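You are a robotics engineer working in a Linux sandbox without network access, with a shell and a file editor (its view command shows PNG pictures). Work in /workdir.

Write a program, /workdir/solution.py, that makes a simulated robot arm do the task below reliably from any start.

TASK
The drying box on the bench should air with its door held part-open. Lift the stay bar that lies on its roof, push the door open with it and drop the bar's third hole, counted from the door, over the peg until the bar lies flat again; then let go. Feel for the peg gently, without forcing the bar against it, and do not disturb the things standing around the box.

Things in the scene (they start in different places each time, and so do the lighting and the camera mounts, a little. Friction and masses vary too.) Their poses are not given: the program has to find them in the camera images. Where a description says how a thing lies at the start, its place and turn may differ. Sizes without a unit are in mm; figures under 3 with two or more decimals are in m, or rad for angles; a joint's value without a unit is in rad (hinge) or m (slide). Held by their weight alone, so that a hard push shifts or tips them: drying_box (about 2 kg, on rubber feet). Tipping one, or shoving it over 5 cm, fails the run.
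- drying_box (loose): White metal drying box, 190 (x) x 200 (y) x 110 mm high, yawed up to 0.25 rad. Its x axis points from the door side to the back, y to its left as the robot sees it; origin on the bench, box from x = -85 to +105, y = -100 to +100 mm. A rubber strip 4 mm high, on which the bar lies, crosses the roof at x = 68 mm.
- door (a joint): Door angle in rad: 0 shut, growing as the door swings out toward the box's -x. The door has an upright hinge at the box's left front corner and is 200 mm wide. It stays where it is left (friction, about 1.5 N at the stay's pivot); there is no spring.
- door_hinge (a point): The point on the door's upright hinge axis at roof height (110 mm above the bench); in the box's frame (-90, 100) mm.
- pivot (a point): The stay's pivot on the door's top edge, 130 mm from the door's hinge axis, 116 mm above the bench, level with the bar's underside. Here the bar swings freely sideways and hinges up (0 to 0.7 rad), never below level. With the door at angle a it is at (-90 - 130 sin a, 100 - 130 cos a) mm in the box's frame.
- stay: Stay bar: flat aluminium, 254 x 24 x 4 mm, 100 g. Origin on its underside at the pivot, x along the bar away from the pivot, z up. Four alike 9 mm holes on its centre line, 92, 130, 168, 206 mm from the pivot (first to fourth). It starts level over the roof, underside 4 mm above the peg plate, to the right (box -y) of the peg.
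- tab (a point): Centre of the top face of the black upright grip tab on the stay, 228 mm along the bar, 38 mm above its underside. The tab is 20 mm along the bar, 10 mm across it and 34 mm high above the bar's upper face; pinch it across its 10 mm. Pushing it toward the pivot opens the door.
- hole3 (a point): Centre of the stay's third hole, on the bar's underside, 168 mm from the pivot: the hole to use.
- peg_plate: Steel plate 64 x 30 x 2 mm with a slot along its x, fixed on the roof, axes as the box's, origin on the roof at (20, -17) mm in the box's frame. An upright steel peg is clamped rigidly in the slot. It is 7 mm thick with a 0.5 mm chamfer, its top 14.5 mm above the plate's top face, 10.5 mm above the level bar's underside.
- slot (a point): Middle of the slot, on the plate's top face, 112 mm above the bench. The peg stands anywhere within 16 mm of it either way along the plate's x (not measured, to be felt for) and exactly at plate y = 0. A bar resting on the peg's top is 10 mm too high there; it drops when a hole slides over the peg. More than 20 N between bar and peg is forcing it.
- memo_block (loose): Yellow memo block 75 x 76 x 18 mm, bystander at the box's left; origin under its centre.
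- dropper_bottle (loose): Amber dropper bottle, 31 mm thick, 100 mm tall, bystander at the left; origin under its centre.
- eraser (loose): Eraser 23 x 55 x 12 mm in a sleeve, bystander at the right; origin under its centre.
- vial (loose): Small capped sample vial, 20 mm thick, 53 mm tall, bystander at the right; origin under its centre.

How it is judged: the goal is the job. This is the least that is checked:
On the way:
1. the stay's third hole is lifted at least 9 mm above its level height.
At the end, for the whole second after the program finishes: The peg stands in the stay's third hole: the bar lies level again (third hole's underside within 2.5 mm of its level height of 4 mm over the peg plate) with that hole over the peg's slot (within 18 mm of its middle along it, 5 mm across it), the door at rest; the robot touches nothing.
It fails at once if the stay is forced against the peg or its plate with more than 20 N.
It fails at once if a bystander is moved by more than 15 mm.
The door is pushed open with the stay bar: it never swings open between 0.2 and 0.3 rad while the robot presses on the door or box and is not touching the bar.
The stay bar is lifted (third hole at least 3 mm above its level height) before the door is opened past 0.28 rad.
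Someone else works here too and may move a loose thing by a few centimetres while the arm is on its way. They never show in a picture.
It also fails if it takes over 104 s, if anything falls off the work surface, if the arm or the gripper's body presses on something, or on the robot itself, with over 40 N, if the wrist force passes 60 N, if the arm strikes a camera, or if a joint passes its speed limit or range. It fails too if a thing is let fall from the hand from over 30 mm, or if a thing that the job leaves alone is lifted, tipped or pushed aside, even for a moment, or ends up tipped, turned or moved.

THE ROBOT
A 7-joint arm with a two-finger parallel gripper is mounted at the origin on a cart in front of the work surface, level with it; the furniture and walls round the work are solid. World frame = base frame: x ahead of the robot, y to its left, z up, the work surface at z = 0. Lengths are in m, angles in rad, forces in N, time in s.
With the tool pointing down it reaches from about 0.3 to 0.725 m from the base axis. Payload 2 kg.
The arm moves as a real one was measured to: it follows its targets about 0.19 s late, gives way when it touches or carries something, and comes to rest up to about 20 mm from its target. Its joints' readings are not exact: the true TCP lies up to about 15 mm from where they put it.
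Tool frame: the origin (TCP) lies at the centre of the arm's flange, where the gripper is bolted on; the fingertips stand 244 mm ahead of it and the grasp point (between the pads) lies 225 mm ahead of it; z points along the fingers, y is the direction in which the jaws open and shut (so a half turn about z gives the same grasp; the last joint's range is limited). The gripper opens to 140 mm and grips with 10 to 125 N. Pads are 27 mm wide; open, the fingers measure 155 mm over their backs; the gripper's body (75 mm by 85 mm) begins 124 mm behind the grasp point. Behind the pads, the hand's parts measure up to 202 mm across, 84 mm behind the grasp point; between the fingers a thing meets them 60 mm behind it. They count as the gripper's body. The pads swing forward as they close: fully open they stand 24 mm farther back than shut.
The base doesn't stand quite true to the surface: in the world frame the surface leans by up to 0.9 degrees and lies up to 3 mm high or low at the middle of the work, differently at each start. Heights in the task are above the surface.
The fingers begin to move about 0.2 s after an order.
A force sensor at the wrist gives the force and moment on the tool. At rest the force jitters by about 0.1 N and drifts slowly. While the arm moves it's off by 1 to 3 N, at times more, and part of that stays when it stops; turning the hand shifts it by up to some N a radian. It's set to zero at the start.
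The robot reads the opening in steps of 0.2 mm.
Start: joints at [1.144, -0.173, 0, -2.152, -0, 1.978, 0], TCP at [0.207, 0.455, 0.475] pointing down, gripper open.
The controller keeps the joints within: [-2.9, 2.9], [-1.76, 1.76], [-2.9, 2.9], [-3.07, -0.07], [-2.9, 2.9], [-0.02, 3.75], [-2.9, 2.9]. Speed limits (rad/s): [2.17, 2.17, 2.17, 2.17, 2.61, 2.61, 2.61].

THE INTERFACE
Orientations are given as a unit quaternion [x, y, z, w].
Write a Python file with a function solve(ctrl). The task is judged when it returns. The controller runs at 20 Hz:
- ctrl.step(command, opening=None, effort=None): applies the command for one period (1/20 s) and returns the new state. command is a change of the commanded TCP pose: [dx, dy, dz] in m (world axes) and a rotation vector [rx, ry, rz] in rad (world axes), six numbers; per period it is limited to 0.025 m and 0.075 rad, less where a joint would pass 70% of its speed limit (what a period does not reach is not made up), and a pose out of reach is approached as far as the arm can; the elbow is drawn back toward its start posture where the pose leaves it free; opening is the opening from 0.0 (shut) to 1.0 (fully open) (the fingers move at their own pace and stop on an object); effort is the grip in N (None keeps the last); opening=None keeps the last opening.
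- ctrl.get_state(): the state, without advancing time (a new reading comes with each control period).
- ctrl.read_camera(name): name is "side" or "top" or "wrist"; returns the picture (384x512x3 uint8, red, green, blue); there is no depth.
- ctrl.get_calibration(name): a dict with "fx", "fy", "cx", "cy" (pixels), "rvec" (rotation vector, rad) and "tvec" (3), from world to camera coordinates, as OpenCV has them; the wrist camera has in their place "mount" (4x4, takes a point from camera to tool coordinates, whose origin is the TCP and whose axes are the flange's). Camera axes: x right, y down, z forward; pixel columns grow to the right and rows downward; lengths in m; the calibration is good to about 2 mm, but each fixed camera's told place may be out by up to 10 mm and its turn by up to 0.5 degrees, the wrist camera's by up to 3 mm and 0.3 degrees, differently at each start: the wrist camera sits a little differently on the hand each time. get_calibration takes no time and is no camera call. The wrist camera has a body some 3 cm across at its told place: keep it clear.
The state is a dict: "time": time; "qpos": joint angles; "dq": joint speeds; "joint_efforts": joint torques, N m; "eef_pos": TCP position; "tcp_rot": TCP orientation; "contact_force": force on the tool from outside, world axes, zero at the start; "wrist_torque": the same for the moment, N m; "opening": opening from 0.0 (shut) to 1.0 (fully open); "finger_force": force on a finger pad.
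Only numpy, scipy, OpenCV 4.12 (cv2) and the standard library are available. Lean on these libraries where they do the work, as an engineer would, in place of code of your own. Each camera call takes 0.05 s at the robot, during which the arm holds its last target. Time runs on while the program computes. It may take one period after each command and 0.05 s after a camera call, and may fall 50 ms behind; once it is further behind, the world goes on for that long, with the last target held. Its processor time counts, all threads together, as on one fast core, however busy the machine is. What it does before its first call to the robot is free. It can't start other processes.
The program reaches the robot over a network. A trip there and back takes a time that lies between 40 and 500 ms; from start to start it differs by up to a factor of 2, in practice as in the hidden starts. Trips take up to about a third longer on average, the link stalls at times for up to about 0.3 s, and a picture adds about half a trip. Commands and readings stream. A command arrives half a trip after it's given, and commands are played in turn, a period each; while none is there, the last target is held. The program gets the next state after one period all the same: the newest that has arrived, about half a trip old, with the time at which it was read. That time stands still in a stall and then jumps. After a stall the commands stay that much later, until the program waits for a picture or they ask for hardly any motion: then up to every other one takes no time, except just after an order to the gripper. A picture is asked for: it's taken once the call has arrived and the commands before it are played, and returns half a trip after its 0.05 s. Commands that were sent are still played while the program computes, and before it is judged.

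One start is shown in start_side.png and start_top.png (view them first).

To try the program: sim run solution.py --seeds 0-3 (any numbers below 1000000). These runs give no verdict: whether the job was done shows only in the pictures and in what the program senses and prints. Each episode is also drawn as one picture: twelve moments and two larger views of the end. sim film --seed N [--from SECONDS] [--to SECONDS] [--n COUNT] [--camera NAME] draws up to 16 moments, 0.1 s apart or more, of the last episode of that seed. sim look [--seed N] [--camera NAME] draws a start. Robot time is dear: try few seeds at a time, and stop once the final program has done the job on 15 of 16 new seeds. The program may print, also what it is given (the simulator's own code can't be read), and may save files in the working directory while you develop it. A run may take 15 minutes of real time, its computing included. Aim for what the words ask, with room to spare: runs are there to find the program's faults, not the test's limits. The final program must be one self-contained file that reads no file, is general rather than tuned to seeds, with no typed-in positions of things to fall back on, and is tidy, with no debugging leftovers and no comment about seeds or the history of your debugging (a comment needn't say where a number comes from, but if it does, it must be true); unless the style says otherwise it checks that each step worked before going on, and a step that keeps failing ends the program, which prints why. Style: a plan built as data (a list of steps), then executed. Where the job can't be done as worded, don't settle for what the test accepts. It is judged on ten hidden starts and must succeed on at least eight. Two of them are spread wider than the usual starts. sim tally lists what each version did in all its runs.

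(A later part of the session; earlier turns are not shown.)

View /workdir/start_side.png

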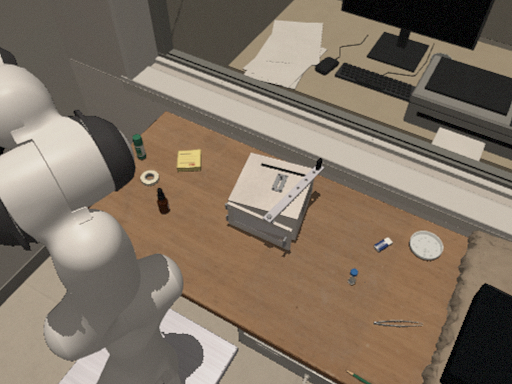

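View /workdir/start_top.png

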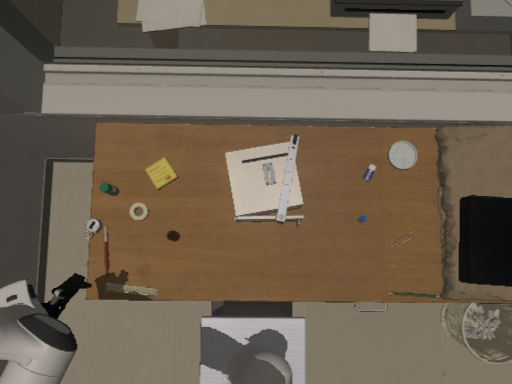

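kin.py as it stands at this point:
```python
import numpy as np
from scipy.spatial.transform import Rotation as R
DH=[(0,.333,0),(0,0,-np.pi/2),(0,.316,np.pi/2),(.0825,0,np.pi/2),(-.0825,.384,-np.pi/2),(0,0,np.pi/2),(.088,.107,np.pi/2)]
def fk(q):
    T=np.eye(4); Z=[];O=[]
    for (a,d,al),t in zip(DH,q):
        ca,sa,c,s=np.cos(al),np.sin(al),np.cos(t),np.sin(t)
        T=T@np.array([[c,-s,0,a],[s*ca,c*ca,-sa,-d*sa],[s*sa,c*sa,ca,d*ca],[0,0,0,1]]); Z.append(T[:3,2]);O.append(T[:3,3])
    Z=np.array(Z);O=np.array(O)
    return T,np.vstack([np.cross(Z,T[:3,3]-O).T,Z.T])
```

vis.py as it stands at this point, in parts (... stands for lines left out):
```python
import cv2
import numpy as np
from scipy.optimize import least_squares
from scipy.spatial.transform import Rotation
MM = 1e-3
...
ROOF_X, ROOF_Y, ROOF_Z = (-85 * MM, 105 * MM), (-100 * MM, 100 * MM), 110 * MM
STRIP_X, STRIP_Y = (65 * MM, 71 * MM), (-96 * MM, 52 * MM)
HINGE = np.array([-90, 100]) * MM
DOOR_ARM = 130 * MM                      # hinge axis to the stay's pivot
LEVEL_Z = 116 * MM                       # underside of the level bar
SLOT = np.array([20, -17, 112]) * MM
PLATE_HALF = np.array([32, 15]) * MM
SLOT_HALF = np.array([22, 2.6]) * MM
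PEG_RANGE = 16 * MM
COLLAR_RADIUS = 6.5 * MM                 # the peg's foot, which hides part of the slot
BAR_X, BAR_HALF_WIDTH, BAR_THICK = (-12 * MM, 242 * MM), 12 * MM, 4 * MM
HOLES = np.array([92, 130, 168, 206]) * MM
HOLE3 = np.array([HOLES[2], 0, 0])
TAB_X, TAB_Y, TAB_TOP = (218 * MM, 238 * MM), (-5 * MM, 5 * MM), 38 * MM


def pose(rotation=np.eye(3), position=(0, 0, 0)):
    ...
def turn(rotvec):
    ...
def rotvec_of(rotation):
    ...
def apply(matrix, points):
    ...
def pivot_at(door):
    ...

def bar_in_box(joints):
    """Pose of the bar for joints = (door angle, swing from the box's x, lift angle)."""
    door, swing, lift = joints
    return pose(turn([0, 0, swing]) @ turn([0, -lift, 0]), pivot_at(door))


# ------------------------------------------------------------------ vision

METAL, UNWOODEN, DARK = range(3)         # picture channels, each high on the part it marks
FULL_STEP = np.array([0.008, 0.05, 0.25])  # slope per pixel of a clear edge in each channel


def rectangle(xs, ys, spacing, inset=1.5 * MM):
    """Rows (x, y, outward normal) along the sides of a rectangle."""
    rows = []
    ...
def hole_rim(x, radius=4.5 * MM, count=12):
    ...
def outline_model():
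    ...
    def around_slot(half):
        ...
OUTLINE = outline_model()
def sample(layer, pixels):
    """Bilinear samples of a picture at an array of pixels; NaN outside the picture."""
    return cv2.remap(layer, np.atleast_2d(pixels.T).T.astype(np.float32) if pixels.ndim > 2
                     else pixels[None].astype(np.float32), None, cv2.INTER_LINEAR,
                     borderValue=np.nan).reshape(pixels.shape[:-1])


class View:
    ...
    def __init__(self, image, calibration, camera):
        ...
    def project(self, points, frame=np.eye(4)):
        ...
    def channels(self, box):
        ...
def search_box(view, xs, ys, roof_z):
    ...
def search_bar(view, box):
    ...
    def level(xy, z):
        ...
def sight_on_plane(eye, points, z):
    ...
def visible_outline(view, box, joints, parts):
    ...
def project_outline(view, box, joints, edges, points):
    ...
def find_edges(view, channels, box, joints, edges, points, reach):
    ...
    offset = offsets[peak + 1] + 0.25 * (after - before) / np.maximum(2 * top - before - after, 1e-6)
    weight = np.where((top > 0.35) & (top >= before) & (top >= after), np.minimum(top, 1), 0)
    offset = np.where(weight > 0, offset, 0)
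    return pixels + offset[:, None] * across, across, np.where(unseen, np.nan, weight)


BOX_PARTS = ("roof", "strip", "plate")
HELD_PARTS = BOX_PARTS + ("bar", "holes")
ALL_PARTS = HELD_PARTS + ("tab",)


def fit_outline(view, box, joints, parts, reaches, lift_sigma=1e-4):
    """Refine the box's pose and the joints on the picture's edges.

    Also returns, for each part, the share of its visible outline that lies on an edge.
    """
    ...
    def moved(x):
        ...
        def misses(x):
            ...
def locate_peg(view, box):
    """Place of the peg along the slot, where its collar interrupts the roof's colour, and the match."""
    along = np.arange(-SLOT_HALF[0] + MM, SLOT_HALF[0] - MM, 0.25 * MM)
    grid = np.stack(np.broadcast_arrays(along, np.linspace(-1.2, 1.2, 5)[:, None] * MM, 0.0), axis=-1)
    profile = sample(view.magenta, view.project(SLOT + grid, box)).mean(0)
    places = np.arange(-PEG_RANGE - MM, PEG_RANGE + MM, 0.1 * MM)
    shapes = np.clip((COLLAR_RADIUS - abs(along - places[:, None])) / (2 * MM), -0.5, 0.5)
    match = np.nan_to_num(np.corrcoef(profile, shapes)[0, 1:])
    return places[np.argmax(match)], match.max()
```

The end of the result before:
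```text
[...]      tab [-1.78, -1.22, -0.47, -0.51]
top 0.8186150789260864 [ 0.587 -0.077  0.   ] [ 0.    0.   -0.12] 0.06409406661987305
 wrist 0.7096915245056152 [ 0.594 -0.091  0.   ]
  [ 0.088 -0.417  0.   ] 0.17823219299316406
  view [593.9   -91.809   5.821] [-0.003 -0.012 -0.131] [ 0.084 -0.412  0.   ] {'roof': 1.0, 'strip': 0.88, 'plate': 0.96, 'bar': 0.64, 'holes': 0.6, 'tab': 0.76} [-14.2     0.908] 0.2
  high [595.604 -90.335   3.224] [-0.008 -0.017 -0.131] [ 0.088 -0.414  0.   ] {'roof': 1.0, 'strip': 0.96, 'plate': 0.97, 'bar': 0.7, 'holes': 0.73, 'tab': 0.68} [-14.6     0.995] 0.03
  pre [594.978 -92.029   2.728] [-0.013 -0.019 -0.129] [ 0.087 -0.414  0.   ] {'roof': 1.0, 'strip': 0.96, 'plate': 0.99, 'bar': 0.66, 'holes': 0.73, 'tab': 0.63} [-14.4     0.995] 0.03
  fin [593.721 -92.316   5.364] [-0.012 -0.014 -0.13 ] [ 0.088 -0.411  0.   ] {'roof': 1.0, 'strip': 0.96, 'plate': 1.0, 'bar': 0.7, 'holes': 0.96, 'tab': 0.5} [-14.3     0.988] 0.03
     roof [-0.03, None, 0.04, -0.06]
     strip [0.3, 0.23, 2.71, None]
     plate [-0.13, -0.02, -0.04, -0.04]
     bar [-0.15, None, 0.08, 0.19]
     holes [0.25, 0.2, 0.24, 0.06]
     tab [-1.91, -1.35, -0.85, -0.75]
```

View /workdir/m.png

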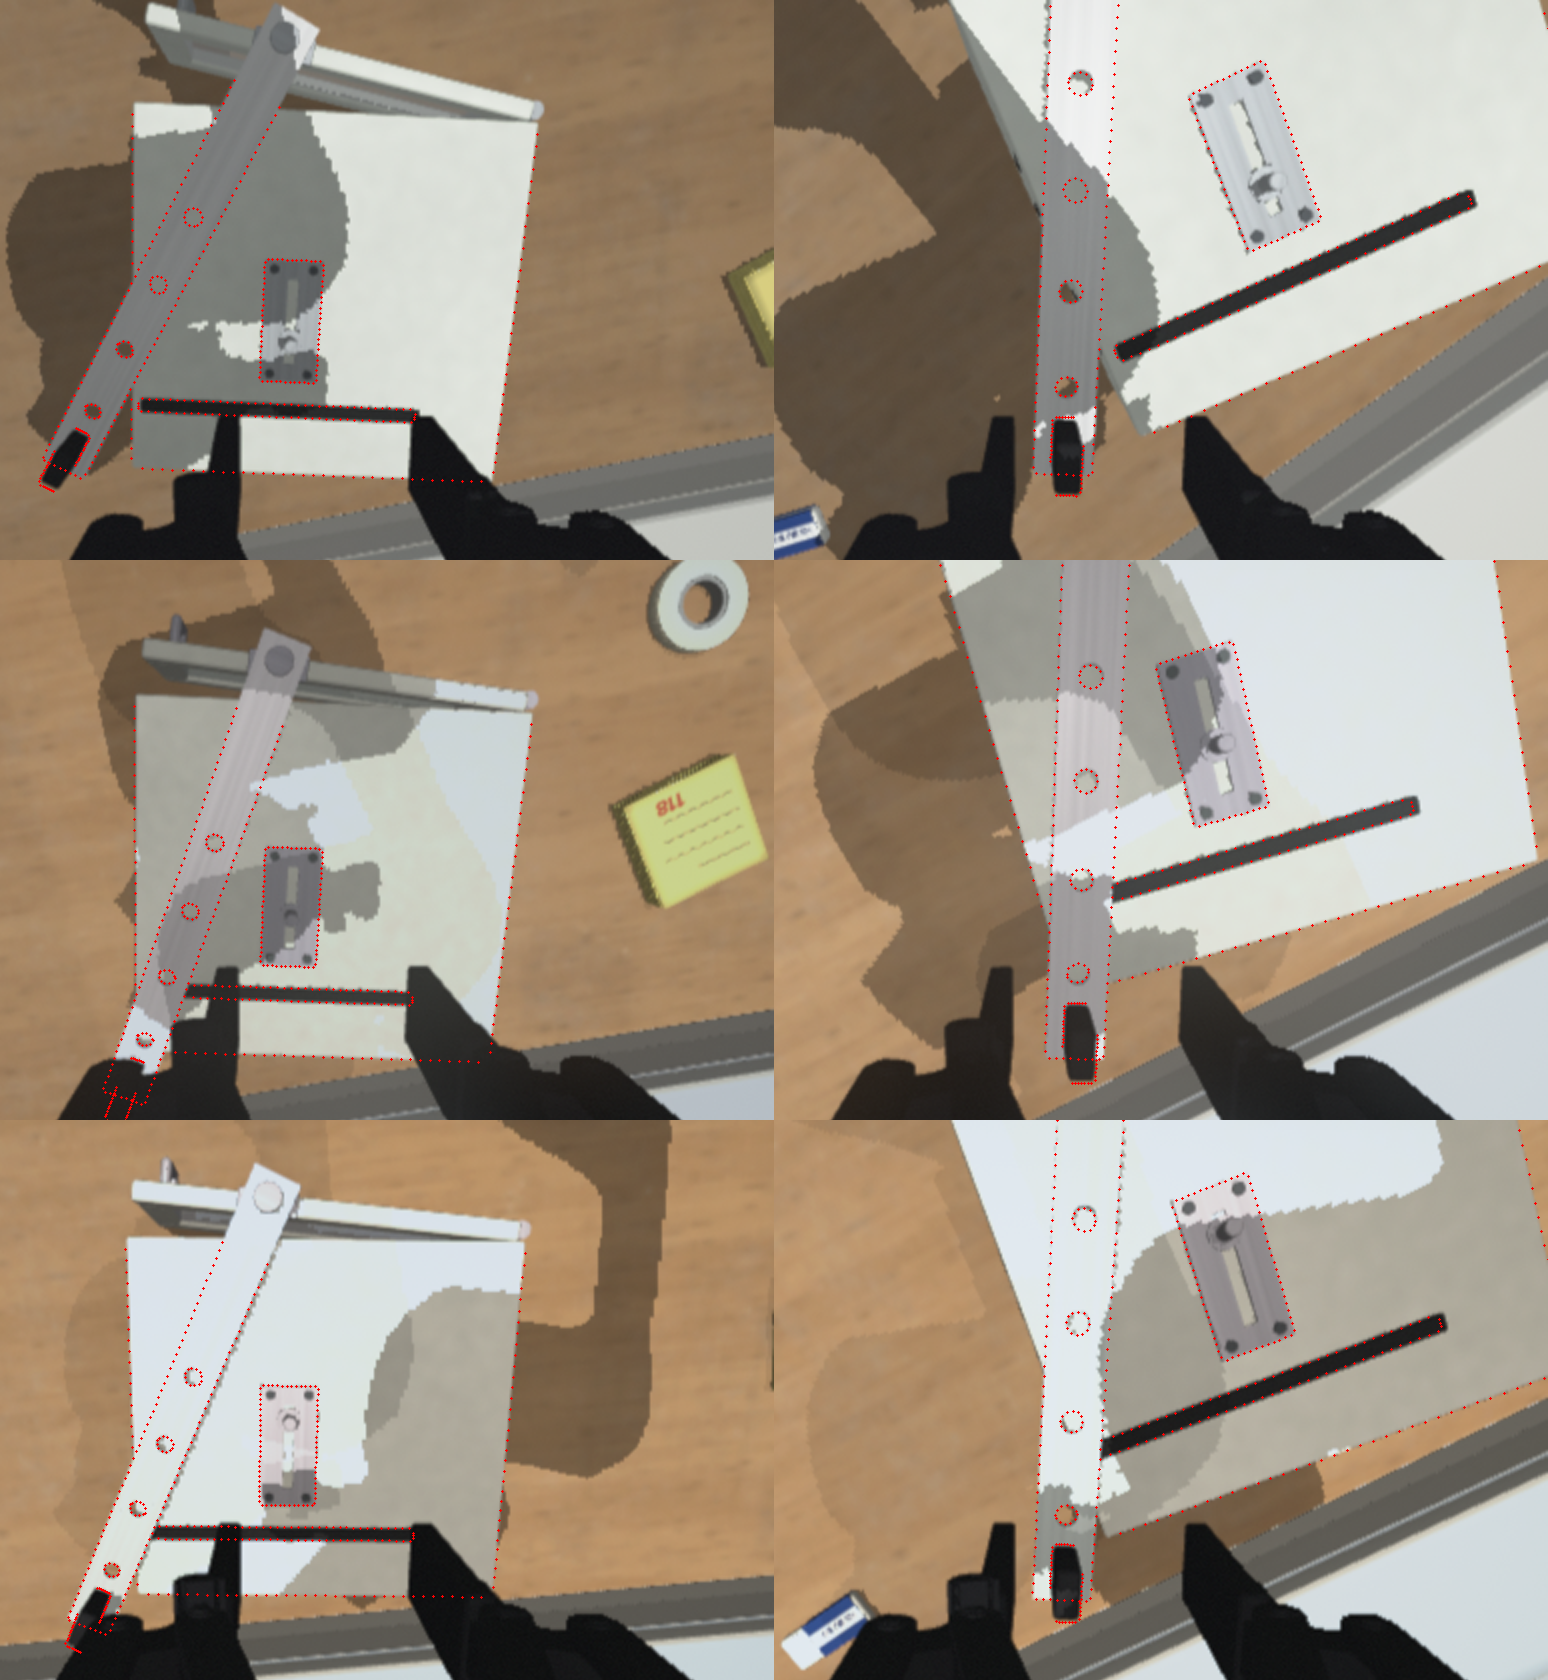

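```bash
cd /workdir; sed -i 's/^STRIP_X, STRIP_Y = .*/STRIP_X, STRIP_Y = (64.5 * MM, 71.5 * MM), (-95 * MM, 55 * MM)/' vis.py
cat > arm.py <<'E'


# --------------------------------------------------------------------- arm

PERIOD = 0.05
LINKS = [(0, 0.333, 0), (0, 0, -1), (0, 0.316, 1), (0.0825, 0, 1),   # modified DH: a, d, quarter turns
         (-0.0825, 0.384, -1), (0, 0, 1), (0.088, 0.107, 1)]
JOINT_STIFFNESS = np.diag([32.0, 24, 40, 20, 28, 20, 8])
TOOL_STIFFNESS = np.diag([370.0] * 3 + [17.5] * 3)
JOINT_FRICTION = np.array([0.7, 1.2, 0.45, 0.85, 0.6, 0.62, 0.55])
FRICTION_SHARE = 0.8                     # below 1, so the compensation alone cannot move a joint
TRIM_GAIN, TRIM_LIMIT = 0.9, 20 * MM
ANSWER_TIME = 0.7                        # from a command until the readings show most of its effect
FULL_OPENING = 140 * MM
GRIP_FORCE = 30
PINCH_IN_TOOL = np.array([0, 0, 231]) * MM


class StepFailed(Exception):
    pass


def jacobian(angles):
    frame, axes, origins = np.eye(4), [], []
    for (a, d, twist), angle in zip(LINKS, angles):
        frame = frame @ pose(turn([twist * np.pi / 2, 0, 0]), [a, 0, 0]) @ pose(turn([0, 0, angle]), [0, 0, d])
        axes.append(frame[:3, 2])
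        origins.append(frame[:3, 3])
    return np.vstack([np.cross(axes, frame[:3, 3] - origins).T, np.transpose(axes)])


def difference(goal, start):
    """Translation and rotation vector, in world axes, from one pose to another."""
    return np.r_[goal[:3, 3] - start[:3, 3], rotvec_of(goal[:3, :3] @ start[:3, :3].T)]


def shifted(start, change):
    return pose(turn(change[3:]) @ start[:3, :3], start[:3, 3] + change[:3])


def ease(duration):
    """Fractions of a smooth move, one per period."""
    return (1 - np.cos(np.linspace(0, np.pi, int(duration / PERIOD) + 2)[1:])) / 2


class Arm:
    """Servo of the hand frame (the tool's axes at the pinch point) for a soft arm with sticky joints."""

    def __init__(self, ctrl):
        self.ctrl = ctrl
        self.state = ctrl.get_state()
        self.command = self.tcp
        self.pinch = PINCH_IN_TOOL.copy()
        self.goal = self.hand
        self.trim = np.zeros(3)
        self.boost = np.zeros(6)
        self.opening = FULL_OPENING
        self.force = np.zeros(3)
        self.force_zero = np.zeros(3)

    @property
    def tcp(self):
        return pose(Rotation.from_quat(self.state["tcp_rot"]).as_matrix(), self.state["eef_pos"])

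    @property
    def hand(self):
        return self.tcp @ pose(position=self.pinch)

    @property
    def miss(self):
        return self.goal[:3, 3] - self.hand[:3, 3]

    @property
    def load(self):
        return self.force - self.force_zero

    def tare(self):
        self.force_zero = self.force.copy()

    def friction_boost(self, error):
        """Target offset that takes up most of each joint's friction in the direction it has to go."""
        jac = jacobian(self.state["qpos"])
        lever = self.hand[:3, 3] - self.state["eef_pos"]
        wanted = np.linalg.pinv(jac) @ np.r_[error[:3] - np.cross(error[3:], lever), error[3:]]
        torque = FRICTION_SHARE * JOINT_FRICTION * np.tanh(wanted / EPS)
        return jac @ np.linalg.solve(JOINT_STIFFNESS + jac.T @ TOOL_STIFFNESS @ jac, torque)

    def step(self, goal, trim_axes=np.zeros((3, 3))):
        """One period toward a hand pose; the lasting error is trimmed out along trim_axes (a projector)."""
        self.goal = goal
        error = difference(goal, self.hand)
        error[3:] -= np.clip(error[3:], -SLACK, SLACK)
        self.trim = np.clip(self.trim + TRIM_GAIN * PERIOD * trim_axes @ error[:3], -TRIM_LIMIT, TRIM_LIMIT)
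        self.boost += 0.3 * (self.friction_boost(error) - self.boost)
        target = shifted(goal @ pose(position=-self.pinch), self.boost + np.r_[self.trim, 0, 0, 0])
        change = difference(target, self.command)
        change /= max(1, np.linalg.norm(change[:3]) / 0.02, np.linalg.norm(change[3:]) / 0.06)
        self.send(change)

    def send(self, change):
        self.command = shifted(self.command, change)
        self.state = self.ctrl.step(change, self.opening / FULL_OPENING, GRIP_FORCE)
        self.force += 0.35 * (self.state["contact_force"] - self.force)

    def wait(self, duration):
        for _ in range(round(duration / PERIOD)):
            self.send(np.zeros(6))

    def settle(self, tolerance, patience=3.0):
        for _ in range(round(ANSWER_TIME / PERIOD)):
            self.step(self.goal)
        for _ in range(round(patience / PERIOD)):
            if np.linalg.norm(self.miss) < tolerance:
                break
            self.step(self.goal, np.eye(3))

    def move(self, goal, speed):
        start = self.goal
        change = difference(goal, start)
        for share in ease(0.4 + max(np.linalg.norm(change[:3]) / speed, np.linalg.norm(change[3:]) / 0.6)):
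            self.step(shifted(start, share * change))
EPS=0.002; SLACK=0.01
E
cat vis.py arm.py > va.py
cat > fake.py <<'E'
import va, sys
from va import *
from kin import fk
np.set_printoptions(linewidth=200,suppress=True,precision=1)
class Fake:
    def __init__(s,rng,hand):
        s.q0=np.array([0,.3,0,-1.7,0,2,0]); s.q=s.q0.copy(); T=hand@pose(position=-PINCH_IN_TOOL)
        for _ in range(30): F,J=fk(s.q); s.q+=np.linalg.pinv(J)@difference(T,F)*.7
        s.qc=s.q.copy(); s.T=T; s.v=np.zeros(7); s.n=rng.integers(2,12); s.t=0
        s.fr=np.array([.7,1.2,.45,.85,.8,.62,.55])*rng.uniform(.85,1.25,7); s.bias=np.array([.15,1.2,.1,-.7,0,.14,-.05]); s.drag=0; s.h=[s.st()]*12
    def st(s):
        F,_=fk(s.q); return dict(time=s.t,qpos=s.q.copy(),eef_pos=F[:3,3],tcp_rot=Rotation.from_matrix(F[:3,:3]).as_quat(),contact_force=np.zeros(3))
    def get_state(s): return s.h[-s.n]
    def tip(s): return apply(fk(s.q)[0],PINCH_IN_TOOL)
    def step(s,c,o,e):
        s.T=shifted(s.T,c)
        for _ in range(2): F,J=fk(s.qc); s.qc+=np.linalg.pinv(J)@difference(s.T,F)
        F,J=fk(s.q); K=JOINT_STIFFNESS+J.T@TOOL_STIFFNESS@J; D=np.diag([4,6,5,5,3,2,1])*.75+J.T@np.diag([38]*3+[2]*3)@J
        M=J.T@np.diag([4,4,4,.03,.03,.01])@J+np.diag([.6,.7,.4,.3,.1,.1,.1]); dt=.0125
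        Jt=J[:3]+np.cross(J[3:].T,F[:3,:3]@PINCH_IN_TOOL).T
        for _ in range(4):
            Jd=Jt[:2]; sp=np.linalg.norm(Jd@s.v)
            A=M/dt+D+Jd.T@Jd*s.drag/max(sp,3e-4); b=M@s.v/dt+K@(s.qc-s.q)+s.bias; v=s.v
            for it in range(12):
                for i in range(7):
                    r=b[i]-A[i]@v+A[i,i]*v[i]; v[i]=np.sign(r)*max(abs(r)-s.fr[i],0)/A[i,i]
            s.q=s.q+v*dt
        s.t+=.05; s.h.append(s.st()); return s.h[-s.n]
def trial(seed):
    rng=np.random.default_rng(seed); yaw=rng.uniform(-.3,.3); Rz=turn([0,0,yaw]); g=np.array([rng.uniform(.6,.69),rng.uniform(-.15,.15),.16])
    H=lambda d,b=0: pose(turn([0,0,yaw+b])@turn([np.pi,0,0]),g+Rz@d)
    f=Fake(rng,H([.03,-.08,0],-.35)); a=Arm(f); a.wait(1); a.settle(1e-3); f.drag=1
    a.move(H([0,-.08,0],-.35),.04); a.move(H([0,0,0]),.05); t=f.t; a.settle(.7e-3,4); ts=f.t-t; a.wait(.6); e0=Rz.T@(f.tip()-g)*1e3
    f.drag=2.5; E=[]; lat=np.outer(Rz[:,1],Rz[:,1])+np.diag([0,0,1])
    for x in np.arange(0,.016,.0035*.05):
        a.step(H([-x,0,0]),lat); E.append(Rz.T@(f.tip()-g)*1e3)
    E=np.array(E); m=(E[:,0]<-3.5)&(E[:,0]>-6.5)
    return ts,*e0,(abs(E[m,1]).min() if m.any() else 9),abs(E[:,1]).max(),E[-1,0],np.linalg.norm(difference(a.goal,a.hand)[3:])*1e3
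def run(cfg):
    va.FRICTION_SHARE,va.EPS,va.SLACK,va.TRIM_GAIN=cfg
    r=np.abs([trial(s) for s in range(12)]); return cfg,r.mean(0),r.max(0)
if __name__=='__main__':
    from multiprocessing import Pool
    for r in Pool(4).map(run,[(0,.002,.01,.9),(.8,.002,.01,.9),(.8,.002,0,.9),(.8,.001,.005,.9),(.8,.004,.005,.9),(.6,.002,.01,.9),(.8,.002,.03,.9),(.8,.002,.01,.6),(.8,.002,.01,1.3),(.7,.003,.02,.9),(.9,.002,.005,.6),(.8,.006,.01,.9)]): print(*r)
E
time OMP_NUM_THREADS=1 python3 fake.py
```

```text
(0, 0.002, 0.01, 0.9) [ 4.7  0.6  1.4  0.2  2.6  1.4  7.5 22.7] [ 4.7  1.4  2.1  0.3  9.   2.1 10.4 26.2]
(0.8, 0.002, 0.01, 0.9) [ 4.2  0.3  0.2  0.2  0.6  1.   9.  15.3] [ 4.7  0.8  0.5  0.6  1.   1.6 11.5 18. ]
(0.8, 0.002, 0, 0.9) [ 4.3  0.7  0.2  0.3  0.6  1.2 11.6  7.5] [ 4.7  1.4  0.7  0.8  1.2  2.1 15.3 11.1]
(0.8, 0.001, 0.005, 0.9) [ 4.1  0.3  0.2  0.1  0.6  1.   9.7 13.5] [ 4.7  0.8  0.5  0.3  1.2  1.7 12.2 16.7]
(0.8, 0.004, 0.005, 0.9) [ 4.3  0.6  0.3  0.2  0.5  1.1  9.8 12.2] [ 4.7  1.   0.7  0.5  1.2  1.8 11.9 16.7]
(0.6, 0.002, 0.01, 0.9) [ 4.   0.3  0.3  0.3  0.7  1.1  8.4 15.5] [ 4.7  0.5  0.7  0.9  1.2  1.6 10.7 20.2]
(0.8, 0.002, 0.03, 0.9) [ 4.2  0.3  0.2  0.2  0.5  0.9  8.7 16.4] [ 4.7  0.8  0.6  0.6  1.   1.5 10.6 21.3]
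(0.8, 0.002, 0.01, 0.6) [ 4.7  0.6  0.3  0.4  0.6  1.   8.2 15.7] [ 4.7  1.   0.5  1.3  1.1  1.6 10.9 18. ]
(0.8, 0.002, 0.01, 1.3) [ 3.6  0.4  0.3  0.3  0.6  0.9  9.4 15.5] [ 4.7  1.   0.6  0.5  1.   1.3 11.5 18.4]
(0.7, 0.003, 0.02, 0.9) [ 4.1  0.3  0.3  0.4  0.6  1.   8.4 16.1] [ 4.7  0.7  0.8  0.9  1.1  1.5 10.5 21.3]
(0.9, 0.002, 0.005, 0.6) [ 4.6  0.6  0.3  0.3  0.5  0.9  8.8 14.1] [ 4.7  1.   0.5  0.6  1.   1.5 11.3 18.7]
(0.8, 0.006, 0.01, 0.9) [ 4.3  0.6  0.3  0.3  0.5  1.   8.6 15. ] [ 4.7  1.4  1.   1.2  1.2  1.7 11.8 17.9]

real	0m21.538s
user	1m22.341s
sys	0m0.087s
```

```bash
cd /workdir; python3 - <<'E'
v=open('vis.py').read(); a=open('arm.py').read()
head='''"""Prop the drying box's door open: hang the stay bar's third hole on the peg.

The top camera finds the box. The wrist camera then fits a model of box and bar to
the picture, which also absorbs the errors of the arm's readings. The bar is taken by
its tab, lifted, pushed and swung over the slot, rested lightly on the peg and slid
until the hole drops over it. PLAN, at the end, lists the steps; solve() executes it.
"""
from collections import namedtuple

'''
v=v.replace('''    return cv2.remap(layer, np.atleast_2d(pixels.T).T.astype(np.float32) if pixels.ndim > 2
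                     else pixels[None].astype(np.float32), None, cv2.INTER_LINEAR,
                     borderValue=np.nan).reshape(pixels.shape[:-1])''','''    grid = pixels.reshape(len(pixels), -1, 2).astype(np.float32)
    return cv2.remap(layer, grid, None, cv2.INTER_LINEAR, borderValue=np.nan).reshape(pixels.shape[:-1])''')
v=v.replace('''HELD_PARTS = BOX_PARTS + ("bar", "holes")
ALL_PARTS = HELD_PARTS + ("tab",)
''','''ALL_PARTS = BOX_PARTS + ("bar", "holes")
''')
v=v.replace("SLOT_HALF = np.array([22, 2.6]) * MM","SLOT_HALF_LENGTH = 22 * MM").replace("SLOT_HALF[0]","SLOT_HALF_LENGTH")
v=v.replace("PEG_RANGE = 16 * MM\n","PEG_RANGE = 16 * MM\nPEG_HEIGHT = 10.5 * MM                   # above the level bar's underside\n")
v=v.replace('''

# ------------------------------------------------------------------ vision''','''

def joints_for(point, place):
    """Joints that bring a point of the bar's mid-plane to a place in the box's frame."""
    length = np.hypot(point[0], point[2])
    slope = np.arcsin((place[2] - LEVEL_Z) / length)
    radius = length * np.cos(slope)
    dx, dy = place[:2] - HINGE
    distance = np.hypot(dx, dy)
    corner = np.arccos(np.clip((DOOR_ARM ** 2 + distance ** 2 - radius ** 2) / (2 * DOOR_ARM * distance), -1, 1))
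    door = corner - np.arctan2(dx, -dy)
    dx, dy = (place - pivot_at(door))[:2]
    return np.array([door, np.arctan2(dy, dx), slope - np.arctan2(point[2], point[0])])


# ------------------------------------------------------------------ vision''')
a=a.replace("EPS=0.002; SLACK=0.01\n","").replace("EPS","BOOST_WIDTH").replace("SLACK","TURN_SLACK")
a=a.replace("TRIM_GAIN, TRIM_LIMIT = 0.9, 20 * MM","BOOST_WIDTH = 0.002                      # joint error at which the compensation saturates\nTURN_SLACK = 0.01                        # orientation error that is not worth chasing\nTRIM_GAIN, TRIM_LIMIT = 1.1, 15 * MM")
a=a[:a.index("    def step(self, goal")]+'''    def step(self, goal, trim_axes=(), pressing=False):
        """One period toward a hand pose, integrating the error along trim_axes.

        While pressing, the goal's height sets a force, so the height error is no error.
        """
        self.goal = goal
        error = difference(goal, self.hand)
        error[3:] -= np.clip(error[3:], -TURN_SLACK, TURN_SLACK)
        if pressing:
            error[2] = 0
        for axis in trim_axes:
            self.trim += TRIM_GAIN * PERIOD * (axis @ error[:3]) * axis
        self.trim = np.clip(self.trim, -TRIM_LIMIT, TRIM_LIMIT)
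        self.boost += 0.3 * (self.friction_boost(error) - self.boost)
        target = shifted(goal @ pose(position=-self.pinch), self.boost + np.r_[self.trim, 0, 0, 0])
        change = difference(target, self.command)
        self.send(change / max(1, np.linalg.norm(change[:3]) / 0.02, np.linalg.norm(change[3:]) / 0.06))
        if np.linalg.norm(self.load) > self.load_limit:
            load, self.load_limit = np.linalg.norm(self.load), np.inf
            self.relax()
            raise StepFailed(f"met an unexpected force of {load:.0f} N")

    def send(self, change):
        self.command = shifted(self.command, change)
        self.state = self.ctrl.step(change, self.opening / FULL_OPENING, GRIP_FORCE)
        self.force += 0.35 * (self.state["contact_force"] - self.force)

    def wait(self, duration):
        for _ in periods(duration):
            self.send(np.zeros(6))

    def relax(self):
        """Stop pushing: make the present pose the goal."""
        goal = self.hand
        for _ in periods(ANSWER_TIME):
            self.step(goal)

    def follow(self, path, duration):
        """Move smoothly along path(share), share running from 0 to 1."""
        for share in (1 - np.cos(np.linspace(0, np.pi, len(periods(duration)) + 1)[1:])) / 2:
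            self.step(path(share))

    def move(self, goal, speed):
        start = self.goal
        change = difference(goal, start)
        self.follow(lambda share: shifted(start, share * change),
                    0.4 + max(np.linalg.norm(change[:3]) / speed, np.linalg.norm(change[3:]) / 0.6))

    def settle(self, tolerance, patience=2.5):
        for _ in periods(ANSWER_TIME):
            self.step(self.goal)
        for _ in periods(patience):
            if np.linalg.norm(self.miss) < tolerance:
                break
            self.step(self.goal, np.eye(3))

    def set_opening(self, width):
        """Move the fingers until they stop; returns the opening they reach."""
        self.opening = width
        self.wait(ANSWER_TIME)
        for _ in range(10):
            before = self.state
            self.wait(0.25)
            if self.state["time"] > before["time"] and abs(self.state["opening"] - before["opening"]) < 0.003:
                break
        return self.state["opening"] * FULL_OPENING

    def wrist_view(self):
        """A wrist picture, taken at rest so that the readings belong to it."""
        for _ in range(8):
            before = self.hand
            self.wait(0.2)
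            if np.linalg.norm(difference(self.hand, before)[:3]) < 0.25 * MM:
                break
        image = self.ctrl.read_camera("wrist")
        self.wait(PERIOD)
        calibration = self.ctrl.get_calibration("wrist")
        return View(image, calibration, self.tcp @ calibration["mount"])
'''
a=a.replace(a[a.index("def ease"):a.index("class Arm")],'''def periods(duration):
    return range(round(duration / PERIOD))


''')
a=a.replace('''    def tare(self):
        self.force_zero = self.force.copy()
''','''    def guard(self, limit):
        """Measure forces from their present value, and fail any move in which they pass the limit."""
        self.force_zero, self.load_limit = self.force.copy(), limit

    def set_pinch(self, pinch):
        self.goal = self.goal @ pose(position=pinch - self.pinch)
        self.pinch = pinch
''').replace("        self.force_zero = np.zeros(3)\n","        self.force_zero, self.load_limit = np.zeros(3), np.inf\n")
a=a.replace('''class StepFailed(Exception):
    pass
''','''class StepFailed(Exception):
    """A step did not have its intended effect."""


def require(condition, complaint):
    if not condition:
        raise StepFailed(complaint)
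''')
job='''

# --------------------------------------------------------------------- job

PINCH_IN_BAR = np.array([228, 0, 25]) * MM
POINTING_DOWN = turn([np.pi, 0, 0])      # leaves the wrist camera on the pivot's side of the tab
APPROACH_OPENING = 50 * MM
CARRY_HEIGHT = 19 * MM                   # of the third hole over its level height
PRESS_FORCE = 3.0                        # at the hand, while feeling for the peg
PRESS_GAIN = 1.6 * MM                    # per second and newton
RUN_UP = 5 * MM                          # the slide begins this far before the peg's seen place
SLIDE_SPEED = 4 * MM
DROP = 2.5 * MM                          # sinking this far means the hole has found the peg
TIME_LIMIT = 97.0


class Job:
    """What is known about the scene, and the actions that the plan is made of."""

    def __init__(self, ctrl):
        self.ctrl, self.arm = ctrl, Arm(ctrl)
        self.box = self.joints = None
        self.holding = False
        self.peg_sightings = []
        self.trust_sightings = True
        self.contact_height = None

    # Where things are.

    def hand_for(self, joints):
        return self.box @ bar_in_box(joints) @ pose(POINTING_DOWN, PINCH_IN_BAR)

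    def held_joints(self):
        return joints_for(PINCH_IN_BAR, apply(np.linalg.inv(self.box), self.arm.hand[:3, 3]))

    def hole(self):
        """The third hole: along and across the slot from its middle, and above the level height."""
        joints = self.held_joints() if self.holding else self.joints
        return apply(bar_in_box(joints), HOLE3) - [*SLOT[:2], LEVEL_Z]

    @staticmethod
    def joints_for_hole(along, across, height):
        return joints_for(HOLE3, np.array([SLOT[0] + along, SLOT[1] + across, LEVEL_Z + height]))

    def search_span(self):
        """Ends of the stretch of the slot to feel along, in the direction that opens the door."""
        limit = PEG_RANGE + 2 * MM
        if not (self.peg_sightings and self.trust_sightings):
            return limit, -limit
        peg = np.median(self.peg_sightings)
        return peg + RUN_UP, peg - RUN_UP

    # Looking.

    def look(self):
        """Update box and bar from a wrist picture, searching afresh if they are not where expected."""
        view = self.arm.wrist_view()
        if self.holding:
            box, joints, seen = fit_outline(view, self.box, self.held_joints(), ALL_PARTS, (6, 3, 2, 2), 0.002)
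            require(self.credible(seen, with_plate=False), "cannot make out the held bar and the box")
            self.arm.set_pinch(apply(np.linalg.inv(self.arm.tcp) @ box @ bar_in_box(joints), PINCH_IN_BAR))
        else:
            seen = None
            if self.joints is not None:
                box, joints, seen = fit_outline(view, self.box, self.joints, ALL_PARTS, (8, 4, 2, 2))
            if not (seen and self.credible(seen)):
                x, y, z = self.box[:3, 3]
                _, box = search_box(view, (x - 0.09, x + 0.09), (y - 0.09, y + 0.09), z + ROOF_Z)
                box, _, _ = fit_outline(view, box, np.zeros(3), BOX_PARTS, (10, 6, 3))
                box, joints, seen = fit_outline(view, box, search_bar(view, box), ALL_PARTS, (4, 2, 2))
                require(self.credible(seen), "cannot make out the box and its bar")
            place, match = locate_peg(view, box)
            bar_aside = abs(apply(np.linalg.inv(bar_in_box(joints)), SLOT)[1]) > 2 * BAR_HALF_WIDTH
            if bar_aside and match > 0.8:
                self.peg_sightings.append(place)
        self.box, self.joints = box, joints

    @staticmethod
    def credible(seen, with_plate=True):
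        box_seen = seen["roof"] + seen["strip"] > 1.1 and (seen["plate"] > 0.5 or not with_plate)
        return box_seen and seen["bar"] + seen["holes"] > 0.7

    # Moving the held bar.

    def carry(self, joints, speed, tolerance):
        start = joints_for(PINCH_IN_BAR, apply(np.linalg.inv(self.box), self.arm.goal[:3, 3]))
        distance = np.linalg.norm(difference(self.hand_for(joints), self.arm.goal)[:3])
        self.arm.follow(lambda share: self.hand_for(start + share * (joints - start)), 0.4 + distance / speed)
        self.arm.settle(tolerance)

    def press(self, along, across, trim_axes=()):
        """One period of steering the third hole while bearing down with PRESS_FORCE."""
        goal = self.hand_for(self.joints_for_hole(along, across, self.hole()[2]))
        goal[2, 3] = self.arm.goal[2, 3] + PRESS_GAIN * PERIOD * (self.arm.load[2] - PRESS_FORCE)
        self.arm.step(goal, trim_axes, pressing=True)

    def press_until_borne(self, along, across, trim_axes=()):
        """Lower the bar until something carries the pressing force."""
        heights = []
        for _ in periods(9.0):
            self.press(along, across, trim_axes)
            heights.append(self.hole()[2])
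            if len(heights) > 10 and heights[-10] - heights[-1] < 0.25 * MM and self.arm.load[2] > 0.8 * PRESS_FORCE:
                return
        raise StepFailed("felt nothing under the bar")

    def slide(self, end, across):
        """Slide the third hole to a place along the slot; stops and returns True if the bar drops."""
        along = self.hole()[0]
        direction = np.sign(end - along)
        for _ in periods((abs(end - along) + 15 * MM) / SLIDE_SPEED):
            here, _, height = self.hole()
            if height < self.contact_height - DROP:
                return True
            if direction * (here - end) > 0:
                break
            along += direction * SLIDE_SPEED * PERIOD
            self.press(along, across, [self.box[:3, 1]])
        here = self.hole()[0]
        for _ in periods(ANSWER_TIME):
            self.press(here, across)
        return self.hole()[2] < self.contact_height - DROP

    # The steps.

    def find_box(self):
        calibration = self.ctrl.get_calibration("top")
        camera = np.linalg.inv(pose(turn(calibration["rvec"]), calibration["tvec"]))
        view = View(self.ctrl.read_camera("top"), calibration, camera)
        score, self.box = search_box(view, (0.35, 0.75), (-0.38, 0.38), ROOF_Z)
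        require(score > 0.45, "no box in the top picture")

    def survey(self, viewpoint):
        self.arm.guard(15)
        self.arm.move(self.box @ pose(POINTING_DOWN, viewpoint), speed=0.2)
        self.arm.wait(ANSWER_TIME)
        self.look()

    def hover_over_tab(self, height):
        self.let_go()
        self.arm.guard(15)
        if self.arm.hand[2, 3] < self.hand_for(self.joints)[2, 3] + height / 2:
            self.rise(height)
        aim = pose(position=[0, 0, height]) @ self.hand_for(self.joints)
        self.arm.move(aim, speed=0.12)
        self.arm.settle(2.5 * MM)
        self.look()
        require(np.linalg.norm(difference(self.hand_for(self.joints), aim)[:2]) < 8 * MM, "the tab has moved")

    def straddle_tab(self):
        self.arm.guard(6)
        self.arm.move(self.hand_for(self.joints), speed=0.04)
        self.arm.settle(1.5 * MM)
        self.look()
        off = np.linalg.norm(difference(self.hand_for(self.joints), self.arm.hand)[:3])
        require(off < 5 * MM, f"the fingers stand {off / MM:.0f} mm off the tab")

    def pinch_tab(self):
        width = self.arm.set_opening(0.0)
        require(7 * MM < width < 14 * MM, f"the fingers closed to {width / MM:.0f} mm, not on the tab")
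        self.holding = True
        self.look()

    def lift_bar(self):
        self.arm.guard(12)
        self.carry(np.r_[self.held_joints()[:2], np.arcsin(CARRY_HEIGHT / HOLE3[0])], 0.03, 2 * MM)
        require(self.hole()[2] > PEG_HEIGHT + 4 * MM, "the bar did not rise clear of the peg")
        require(self.arm.state["opening"] * FULL_OPENING > 7 * MM, "the tab slipped out")

    def open_door(self):
        self.arm.guard(12)
        door, _, lift = self.joints_for_hole(self.search_span()[0], 0, CARRY_HEIGHT)
        self.carry(np.array([door, self.held_joints()[1], lift]), 0.03, 4 * MM)
        require(abs(self.held_joints()[0] - door) < 0.06, "the door did not open as far as wanted")

    def swing_over_slot(self):
        self.arm.guard(12)
        self.carry(self.joints_for_hole(self.search_span()[0], 0, PEG_HEIGHT + 6 * MM), 0.04, 2 * MM)
        self.look()
        require(abs(self.hole()[1]) < 6 * MM, "the bar is not over the slot")

    def rest_on_peg(self):
        start = self.search_span()[0]
        self.arm.guard(10)
        self.carry(self.joints_for_hole(start, 0, PEG_HEIGHT + 2.5 * MM), 0.02, 1 * MM)
        self.press_until_borne(start, 0, self.box[:3, :2].T)
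        self.look()
        require(self.hole()[2] < PEG_HEIGHT + 3 * MM, "the bar stopped above the peg")
        self.contact_height = max(self.hole()[2], PEG_HEIGHT - 1.5 * MM)

    def feel_for_hole(self, offsets):
        """Slide to and fro, each pass at its own sideways offset, until the bar drops."""
        ends = self.search_span()
        for count, across in enumerate(offsets, start=1):
            if self.slide(ends[count % 2], across):
                return
            require(self.arm.state["time"] < TIME_LIMIT - 8, "ran out of time feeling for the peg")
            self.look()
        self.trust_sightings = False
        raise StepFailed("the hole did not drop over the peg")

    def seat_bar(self):
        self.press_until_borne(*self.hole()[:2])
        self.arm.relax()
        require(self.hole()[2] < 2.5 * MM, "the bar hangs on the peg above its level")

    def let_go(self):
        if self.holding:
            self.joints = np.r_[self.held_joints()[:2], 0]
        self.holding = False
        self.arm.set_pinch(PINCH_IN_TOOL)
        if self.arm.opening < APPROACH_OPENING:
            require(self.arm.set_opening(APPROACH_OPENING) > 0.8 * APPROACH_OPENING, "the fingers did not open")
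        self.arm.opening = APPROACH_OPENING

    def rise(self, height):
        self.arm.guard(12)
        start = self.arm.hand[2, 3]
        self.arm.move(pose(position=[0, 0, height]) @ self.arm.goal, speed=0.06)
        self.arm.wait(ANSWER_TIME)
        require(self.arm.hand[2, 3] > start + height / 2, "the hand did not rise")

    def inspect(self):
        view = self.arm.wrist_view()
        self.box, self.joints, seen = fit_outline(view, self.box, self.joints, ALL_PARTS, (6, 3, 2, 2), 0.03)
        require(self.credible(seen, with_plate=False), "cannot make out the bar after letting go")
        along, across, height = self.hole()
        report = f"third hole {along / MM:.1f} mm along the slot, {across / MM:.1f} across, {height / MM:.1f} up"
        require(abs(along) < PEG_RANGE + 2 * MM and abs(across) < 3 * MM and height < PEG_HEIGHT / 2, report)
        print(report)


# -------------------------------------------------------------------- plan

# A step that fails resumes the plan at `resume`; after `tries` failures the program gives up.
Step = namedtuple("Step", "name action arguments tries resume")

PLAN = [
    Step("find the box", Job.find_box, {}, 3, "find the box"),
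    Step("survey the box", Job.survey, {"viewpoint": (0.04, -0.02, 0.28)}, 3, "survey the box"),
    Step("hover over the tab", Job.hover_over_tab, {"height": 50 * MM}, 5, "hover over the tab"),
    Step("straddle the tab", Job.straddle_tab, {}, 3, "hover over the tab"),
    Step("pinch the tab", Job.pinch_tab, {}, 3, "hover over the tab"),
    Step("lift the bar", Job.lift_bar, {}, 2, "lift the bar"),
    Step("push the door open", Job.open_door, {}, 2, "lift the bar"),
    Step("swing over the slot", Job.swing_over_slot, {}, 3, "lift the bar"),
    Step("rest the bar on the peg", Job.rest_on_peg, {}, 3, "lift the bar"),
    Step("feel for the hole", Job.feel_for_hole, {"offsets": (0, 0, 1.3 * MM, -1.3 * MM)}, 2, "lift the bar"),
    Step("seat the bar", Job.seat_bar, {}, 3, "seat the bar"),
    Step("let go", Job.let_go, {}, 2, "let go"),
    Step("withdraw", Job.rise, {"height": 55 * MM}, 2, "withdraw"),
    Step("inspect", Job.inspect, {}, 2, "inspect"),
]


def solve(ctrl):
    job = Job(ctrl)
    names = [step.name for step in PLAN]
    failures = dict.fromkeys(names, 0)
    index = 0
    while index < len(PLAN):
        step = PLAN[index]
        try:
            step.action(job, **step.arguments)
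            index += 1
        except StepFailed as reason:
            failures[step.name] += 1
            print(f"{job.arm.state['time']:.1f} s: '{step.name}' failed: {reason}")
            if failures[step.name] >= step.tries or job.arm.state["time"] > TIME_LIMIT:
                print(f"Giving up at '{step.name}': {reason}")
                return
            index = names.index(step.resume)
    print(f"Done after {job.arm.state['time']:.1f} s")
'''
open('solution.py','w').write(head+v+a+job)
E
cat > dbg_tail.py <<'E'

# ---- development logging
import pickle, time as _t
np.set_printoptions(linewidth=200,suppress=True,precision=1)
_solve=solve; _LOG=[]; _PICS=[]; _CUR=['']; _J=[None]
_fit=fit_outline
def fit_outline(view,box,joints,parts,*a):
    r=_fit(view,box,joints,parts,*a)
    if len(parts)>3:
        print('     fit dbox',difference(r[0]@pose(position=SLOT),box@pose(position=SLOT))*1e3,'j',r[1]*1e3,'dj',(r[1]-joints)*1e3,np.array(list(r[2].values()))*10)
        _PICS.append((_CUR[0],view.image,view.camera,box,joints,r))
    return r
_vi=View.__init__
def _vinit(self,image,*a): _vi(self,image,*a); self.image=image
View.__init__=_vinit
_send=Arm.send
def _s(self,ch):
    _send(self,ch); j=_J[0]
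    _LOG.append((_CUR[0],self.state,self.load.copy(),self.miss,self.trim.copy(),self.boost.copy(),j.hole() if j and j.holding else np.zeros(3)))
Arm.send=_s
def _wrap(st):
    def f(job,**k):
        _J[0]=job; _CUR[0]=st.name; n=len(_LOG)
        try: st.action(job,**k)
        finally:
            L=np.array([l[2] for l in _LOG[n:]]+[np.zeros(3)])
            print('%5.1f %-24s'%(job.arm.state['time'],st.name),'miss',job.arm.miss*1e3,'maxload',abs(L).max(0),'hole',job.hole()*1e3 if job.joints is not None else '','pinch',job.arm.pinch*1e3,'op %.1f'%(job.arm.state['opening']*140))
    return st._replace(action=f)
PLAN=[_wrap(s) for s in PLAN]
def solve(ctrl):
    try: _solve(ctrl)
    finally:
        print('peg',np.array(_J[0].peg_sightings)*1e3,'box',_J[0].box[:3,3]*1e3)
        n='data/r_%d_%d.pkl'%(_J[0].box[0,3]*1e3,_J[0].box[1,3]*1e3); print(n)
        pickle.dump((ctrl.get_calibration('wrist'),_LOG,_PICS),open(n,'wb'))
E
python3 -c "
from solution import *
j=np.array([.3,-.2,.1]); print(joints_for(PINCH_IN_BAR,apply(bar_in_box(j),PINCH_IN_BAR)), Job.joints_for_hole(.016,0,0),Job.joints_for_hole(-.016,0,0))"
cat solution.py dbg_tail.py > dbg.py; sim run dbg.py --seeds 0
```

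```text
[ 0.3 -0.2  0.1] [0.32808873 0.03611376 0.        ] [ 0.6028329  -0.05905065  0.        ]
seed 0: ran (62.83 s, 0.36 s of it while the program computed)
  peaks (forces smoothed over 0.04 s; joint_speed as a share of its limit): {'wrist_N': 6.5, 'joint_speed': 0.21}
  printed:
      0.0 find the box             miss [0. 0. 0.] maxload [0. 0. 0.] hole  pinch [  0.   0. 231.] op 140.0
         fit dbox [-0.   0.1  0.  -3.7 -0.9 -1.8] j [ 184.  -461.1    0. ] dj [-12.   -9.1   0. ] [10.  10.  10.   9.2  6. ]
      6.5 survey the box           miss [-4.1 -4.2  5.3] maxload [2.3 2.9 0.7] hole [ 16.7 -85.6   0. ] pinch [  0.   0. 231.] op 140.0
         fit dbox [ -0.5   0.4  -3.5 -26.3  -0.8  -0.3] j [ 179.2 -464.3    0. ] dj [-4.8 -3.2  0. ] [10.  10.  10.   8.9  8.1]
     12.4 hover over the tab       miss [-0.2 -0.  -0.3] maxload [0.7 1.6 0.6] hole [ 17.  -86.1   0. ] pinch [  0.   0. 231.] op 49.9
         fit dbox [0.2 1.4 0.3 9.6 3.7 2.8] j [ 182.2 -462.3    0. ] dj [3.1 1.9 0. ] [10.  10.  10.   9.1  7.9]
     17.2 straddle the tab         miss [-0.1 -0.2  0.1] maxload [0.5 0.5 0.6] hole [ 16.8 -85.8   0. ] pinch [  0.   0. 231.] op 49.9
         fit dbox [ 0.1  0.1 -0.2  0.  -0.5 -0.4] j [ 181.7 -471.1    5.9] dj [ 5.3 -3.4  1.1] [10.  10.  10.   8.8  7.7]
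     18.9 pinch the tab            miss [-0.4 -0.5 -0.1] maxload [0.2 0.3 0.2] hole [ 16.2 -87.1   1. ] pinch [ -0.7   0.9 231. ] op 8.2
     21.9 lift the bar             miss [0.2 1.5 1.3] maxload [1.  1.  0.9] hole [ 15.3 -87.7  18. ] pinch [ -0.7   0.9 231. ] op 8.2
     24.6 push the door open       miss [-2.5  2.5 -1.7] maxload [0.8 1.3 0.7] hole [  0.1 -84.6  20.2] pinch [ -0.7   0.9 231. ] op 8.2
         fit dbox [ 0.5  2.   3.2 16.2 -3.9  2.1] j [349.5  27.8  69.7] dj [  5.1  -5.4 -25.7] [ 9.8  9.9 10.  10.  10. ]
     31.8 swing over the slot      miss [ 1.9 -0.5  0.7] maxload [1.8 3.2 1.1] hole [13.  -0.5 11.7] pinch [ -0.4   0.5 233.6] op 8.2
         fit dbox [-0.3 -0.1 -0.3 -0.8  0.3 -0.6] j [327.8  36.7  67.6] dj [-3.4  2.7 -0. ] [ 9.9  9.9 10.  10.   9.5]
     38.9 rest the bar on the peg  miss [  0.1   0.3 -13.7] maxload [1.2 0.8 3.8] hole [15.6  0.1 11.3] pinch [ -0.2   0.2 233.9] op 8.2
     46.0 feel for the hole        miss [ -0.6   1.6 -11.8] maxload [6.  1.8 4.4] hole [ 9.1 -1.1  5.7] pinch [ -0.2   0.2 233.9] op 8.2
     55.0 seat the bar             miss [ -1.4   2.1 -19.5] maxload [2.2 1.2 2.1] hole [11.  -2.5 -8.5] pinch [ -0.2   0.2 233.9] op 8.2
    55.0 s: 'seat the bar' failed: felt nothing under the bar
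     57.2 seat the bar             miss [-1.5  0.3 -4.7] maxload [2.2 1.2 4.7] hole [16.1 -4.1 -8. ] pinch [ -0.2   0.2 233.9] op 8.2
     58.1 let go                   miss [-1.5  0.3 -4.7] maxload [1.  0.8 1.5] hole [16.3 -4.1  0. ] pinch [  0.   0. 231.] op 49.9
     60.1 withdraw                 miss [-4.1  0.7 -3.8] maxload [0.3 0.3 0.5] hole [16.3 -4.1  0. ] pinch [  0.   0. 231.] op 49.9
         fit dbox [-0.  -1.9 -0.5 -3.1 -0.6 -1.4] j [324.8  13.8 -16.2] dj [ -1.4   1.5 -16.2] [10.  10.  10.   9.8 10. ]
     60.7 inspect                  miss [-4.1  0.7 -3.8] maxload [0.3 0.3 0.4] hole [16.5 -3.9 -2.7] pinch [  0.   0. 231.] op 49.9
    60.7 s: 'inspect' failed: third hole 16.5 mm along the slot, -3.9 across, -2.7 up
         fit dbox [-0.   0.   0.  -0.4  0.1 -0.1] j [324.8  13.7 -17.5] dj [-0.1 -0.1 -1.3] [10. 10. 10. 10. 10.]
     61.3 inspect                  miss [-4.1  0.7 -3.8] maxload [0.4 0.4 0.4] hole [16.5 -3.9 -2.9] pinch [  0.   0. 231.] op 49.9
    61.3 s: 'inspect' failed: third hole 16.5 mm along the slot, -3.9 across, -2.9 up
    Giving up at 'inspect': third hole 16.5 mm along the slot, -3.9 across, -2.9 up
    peg [10.  10.3 10.4] box [583.9 -23.8  10.7]
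    data/r_583_-23.pkl
seed 0 drawn, picture: /workdir/pics/film_5_0.png
1 run
```

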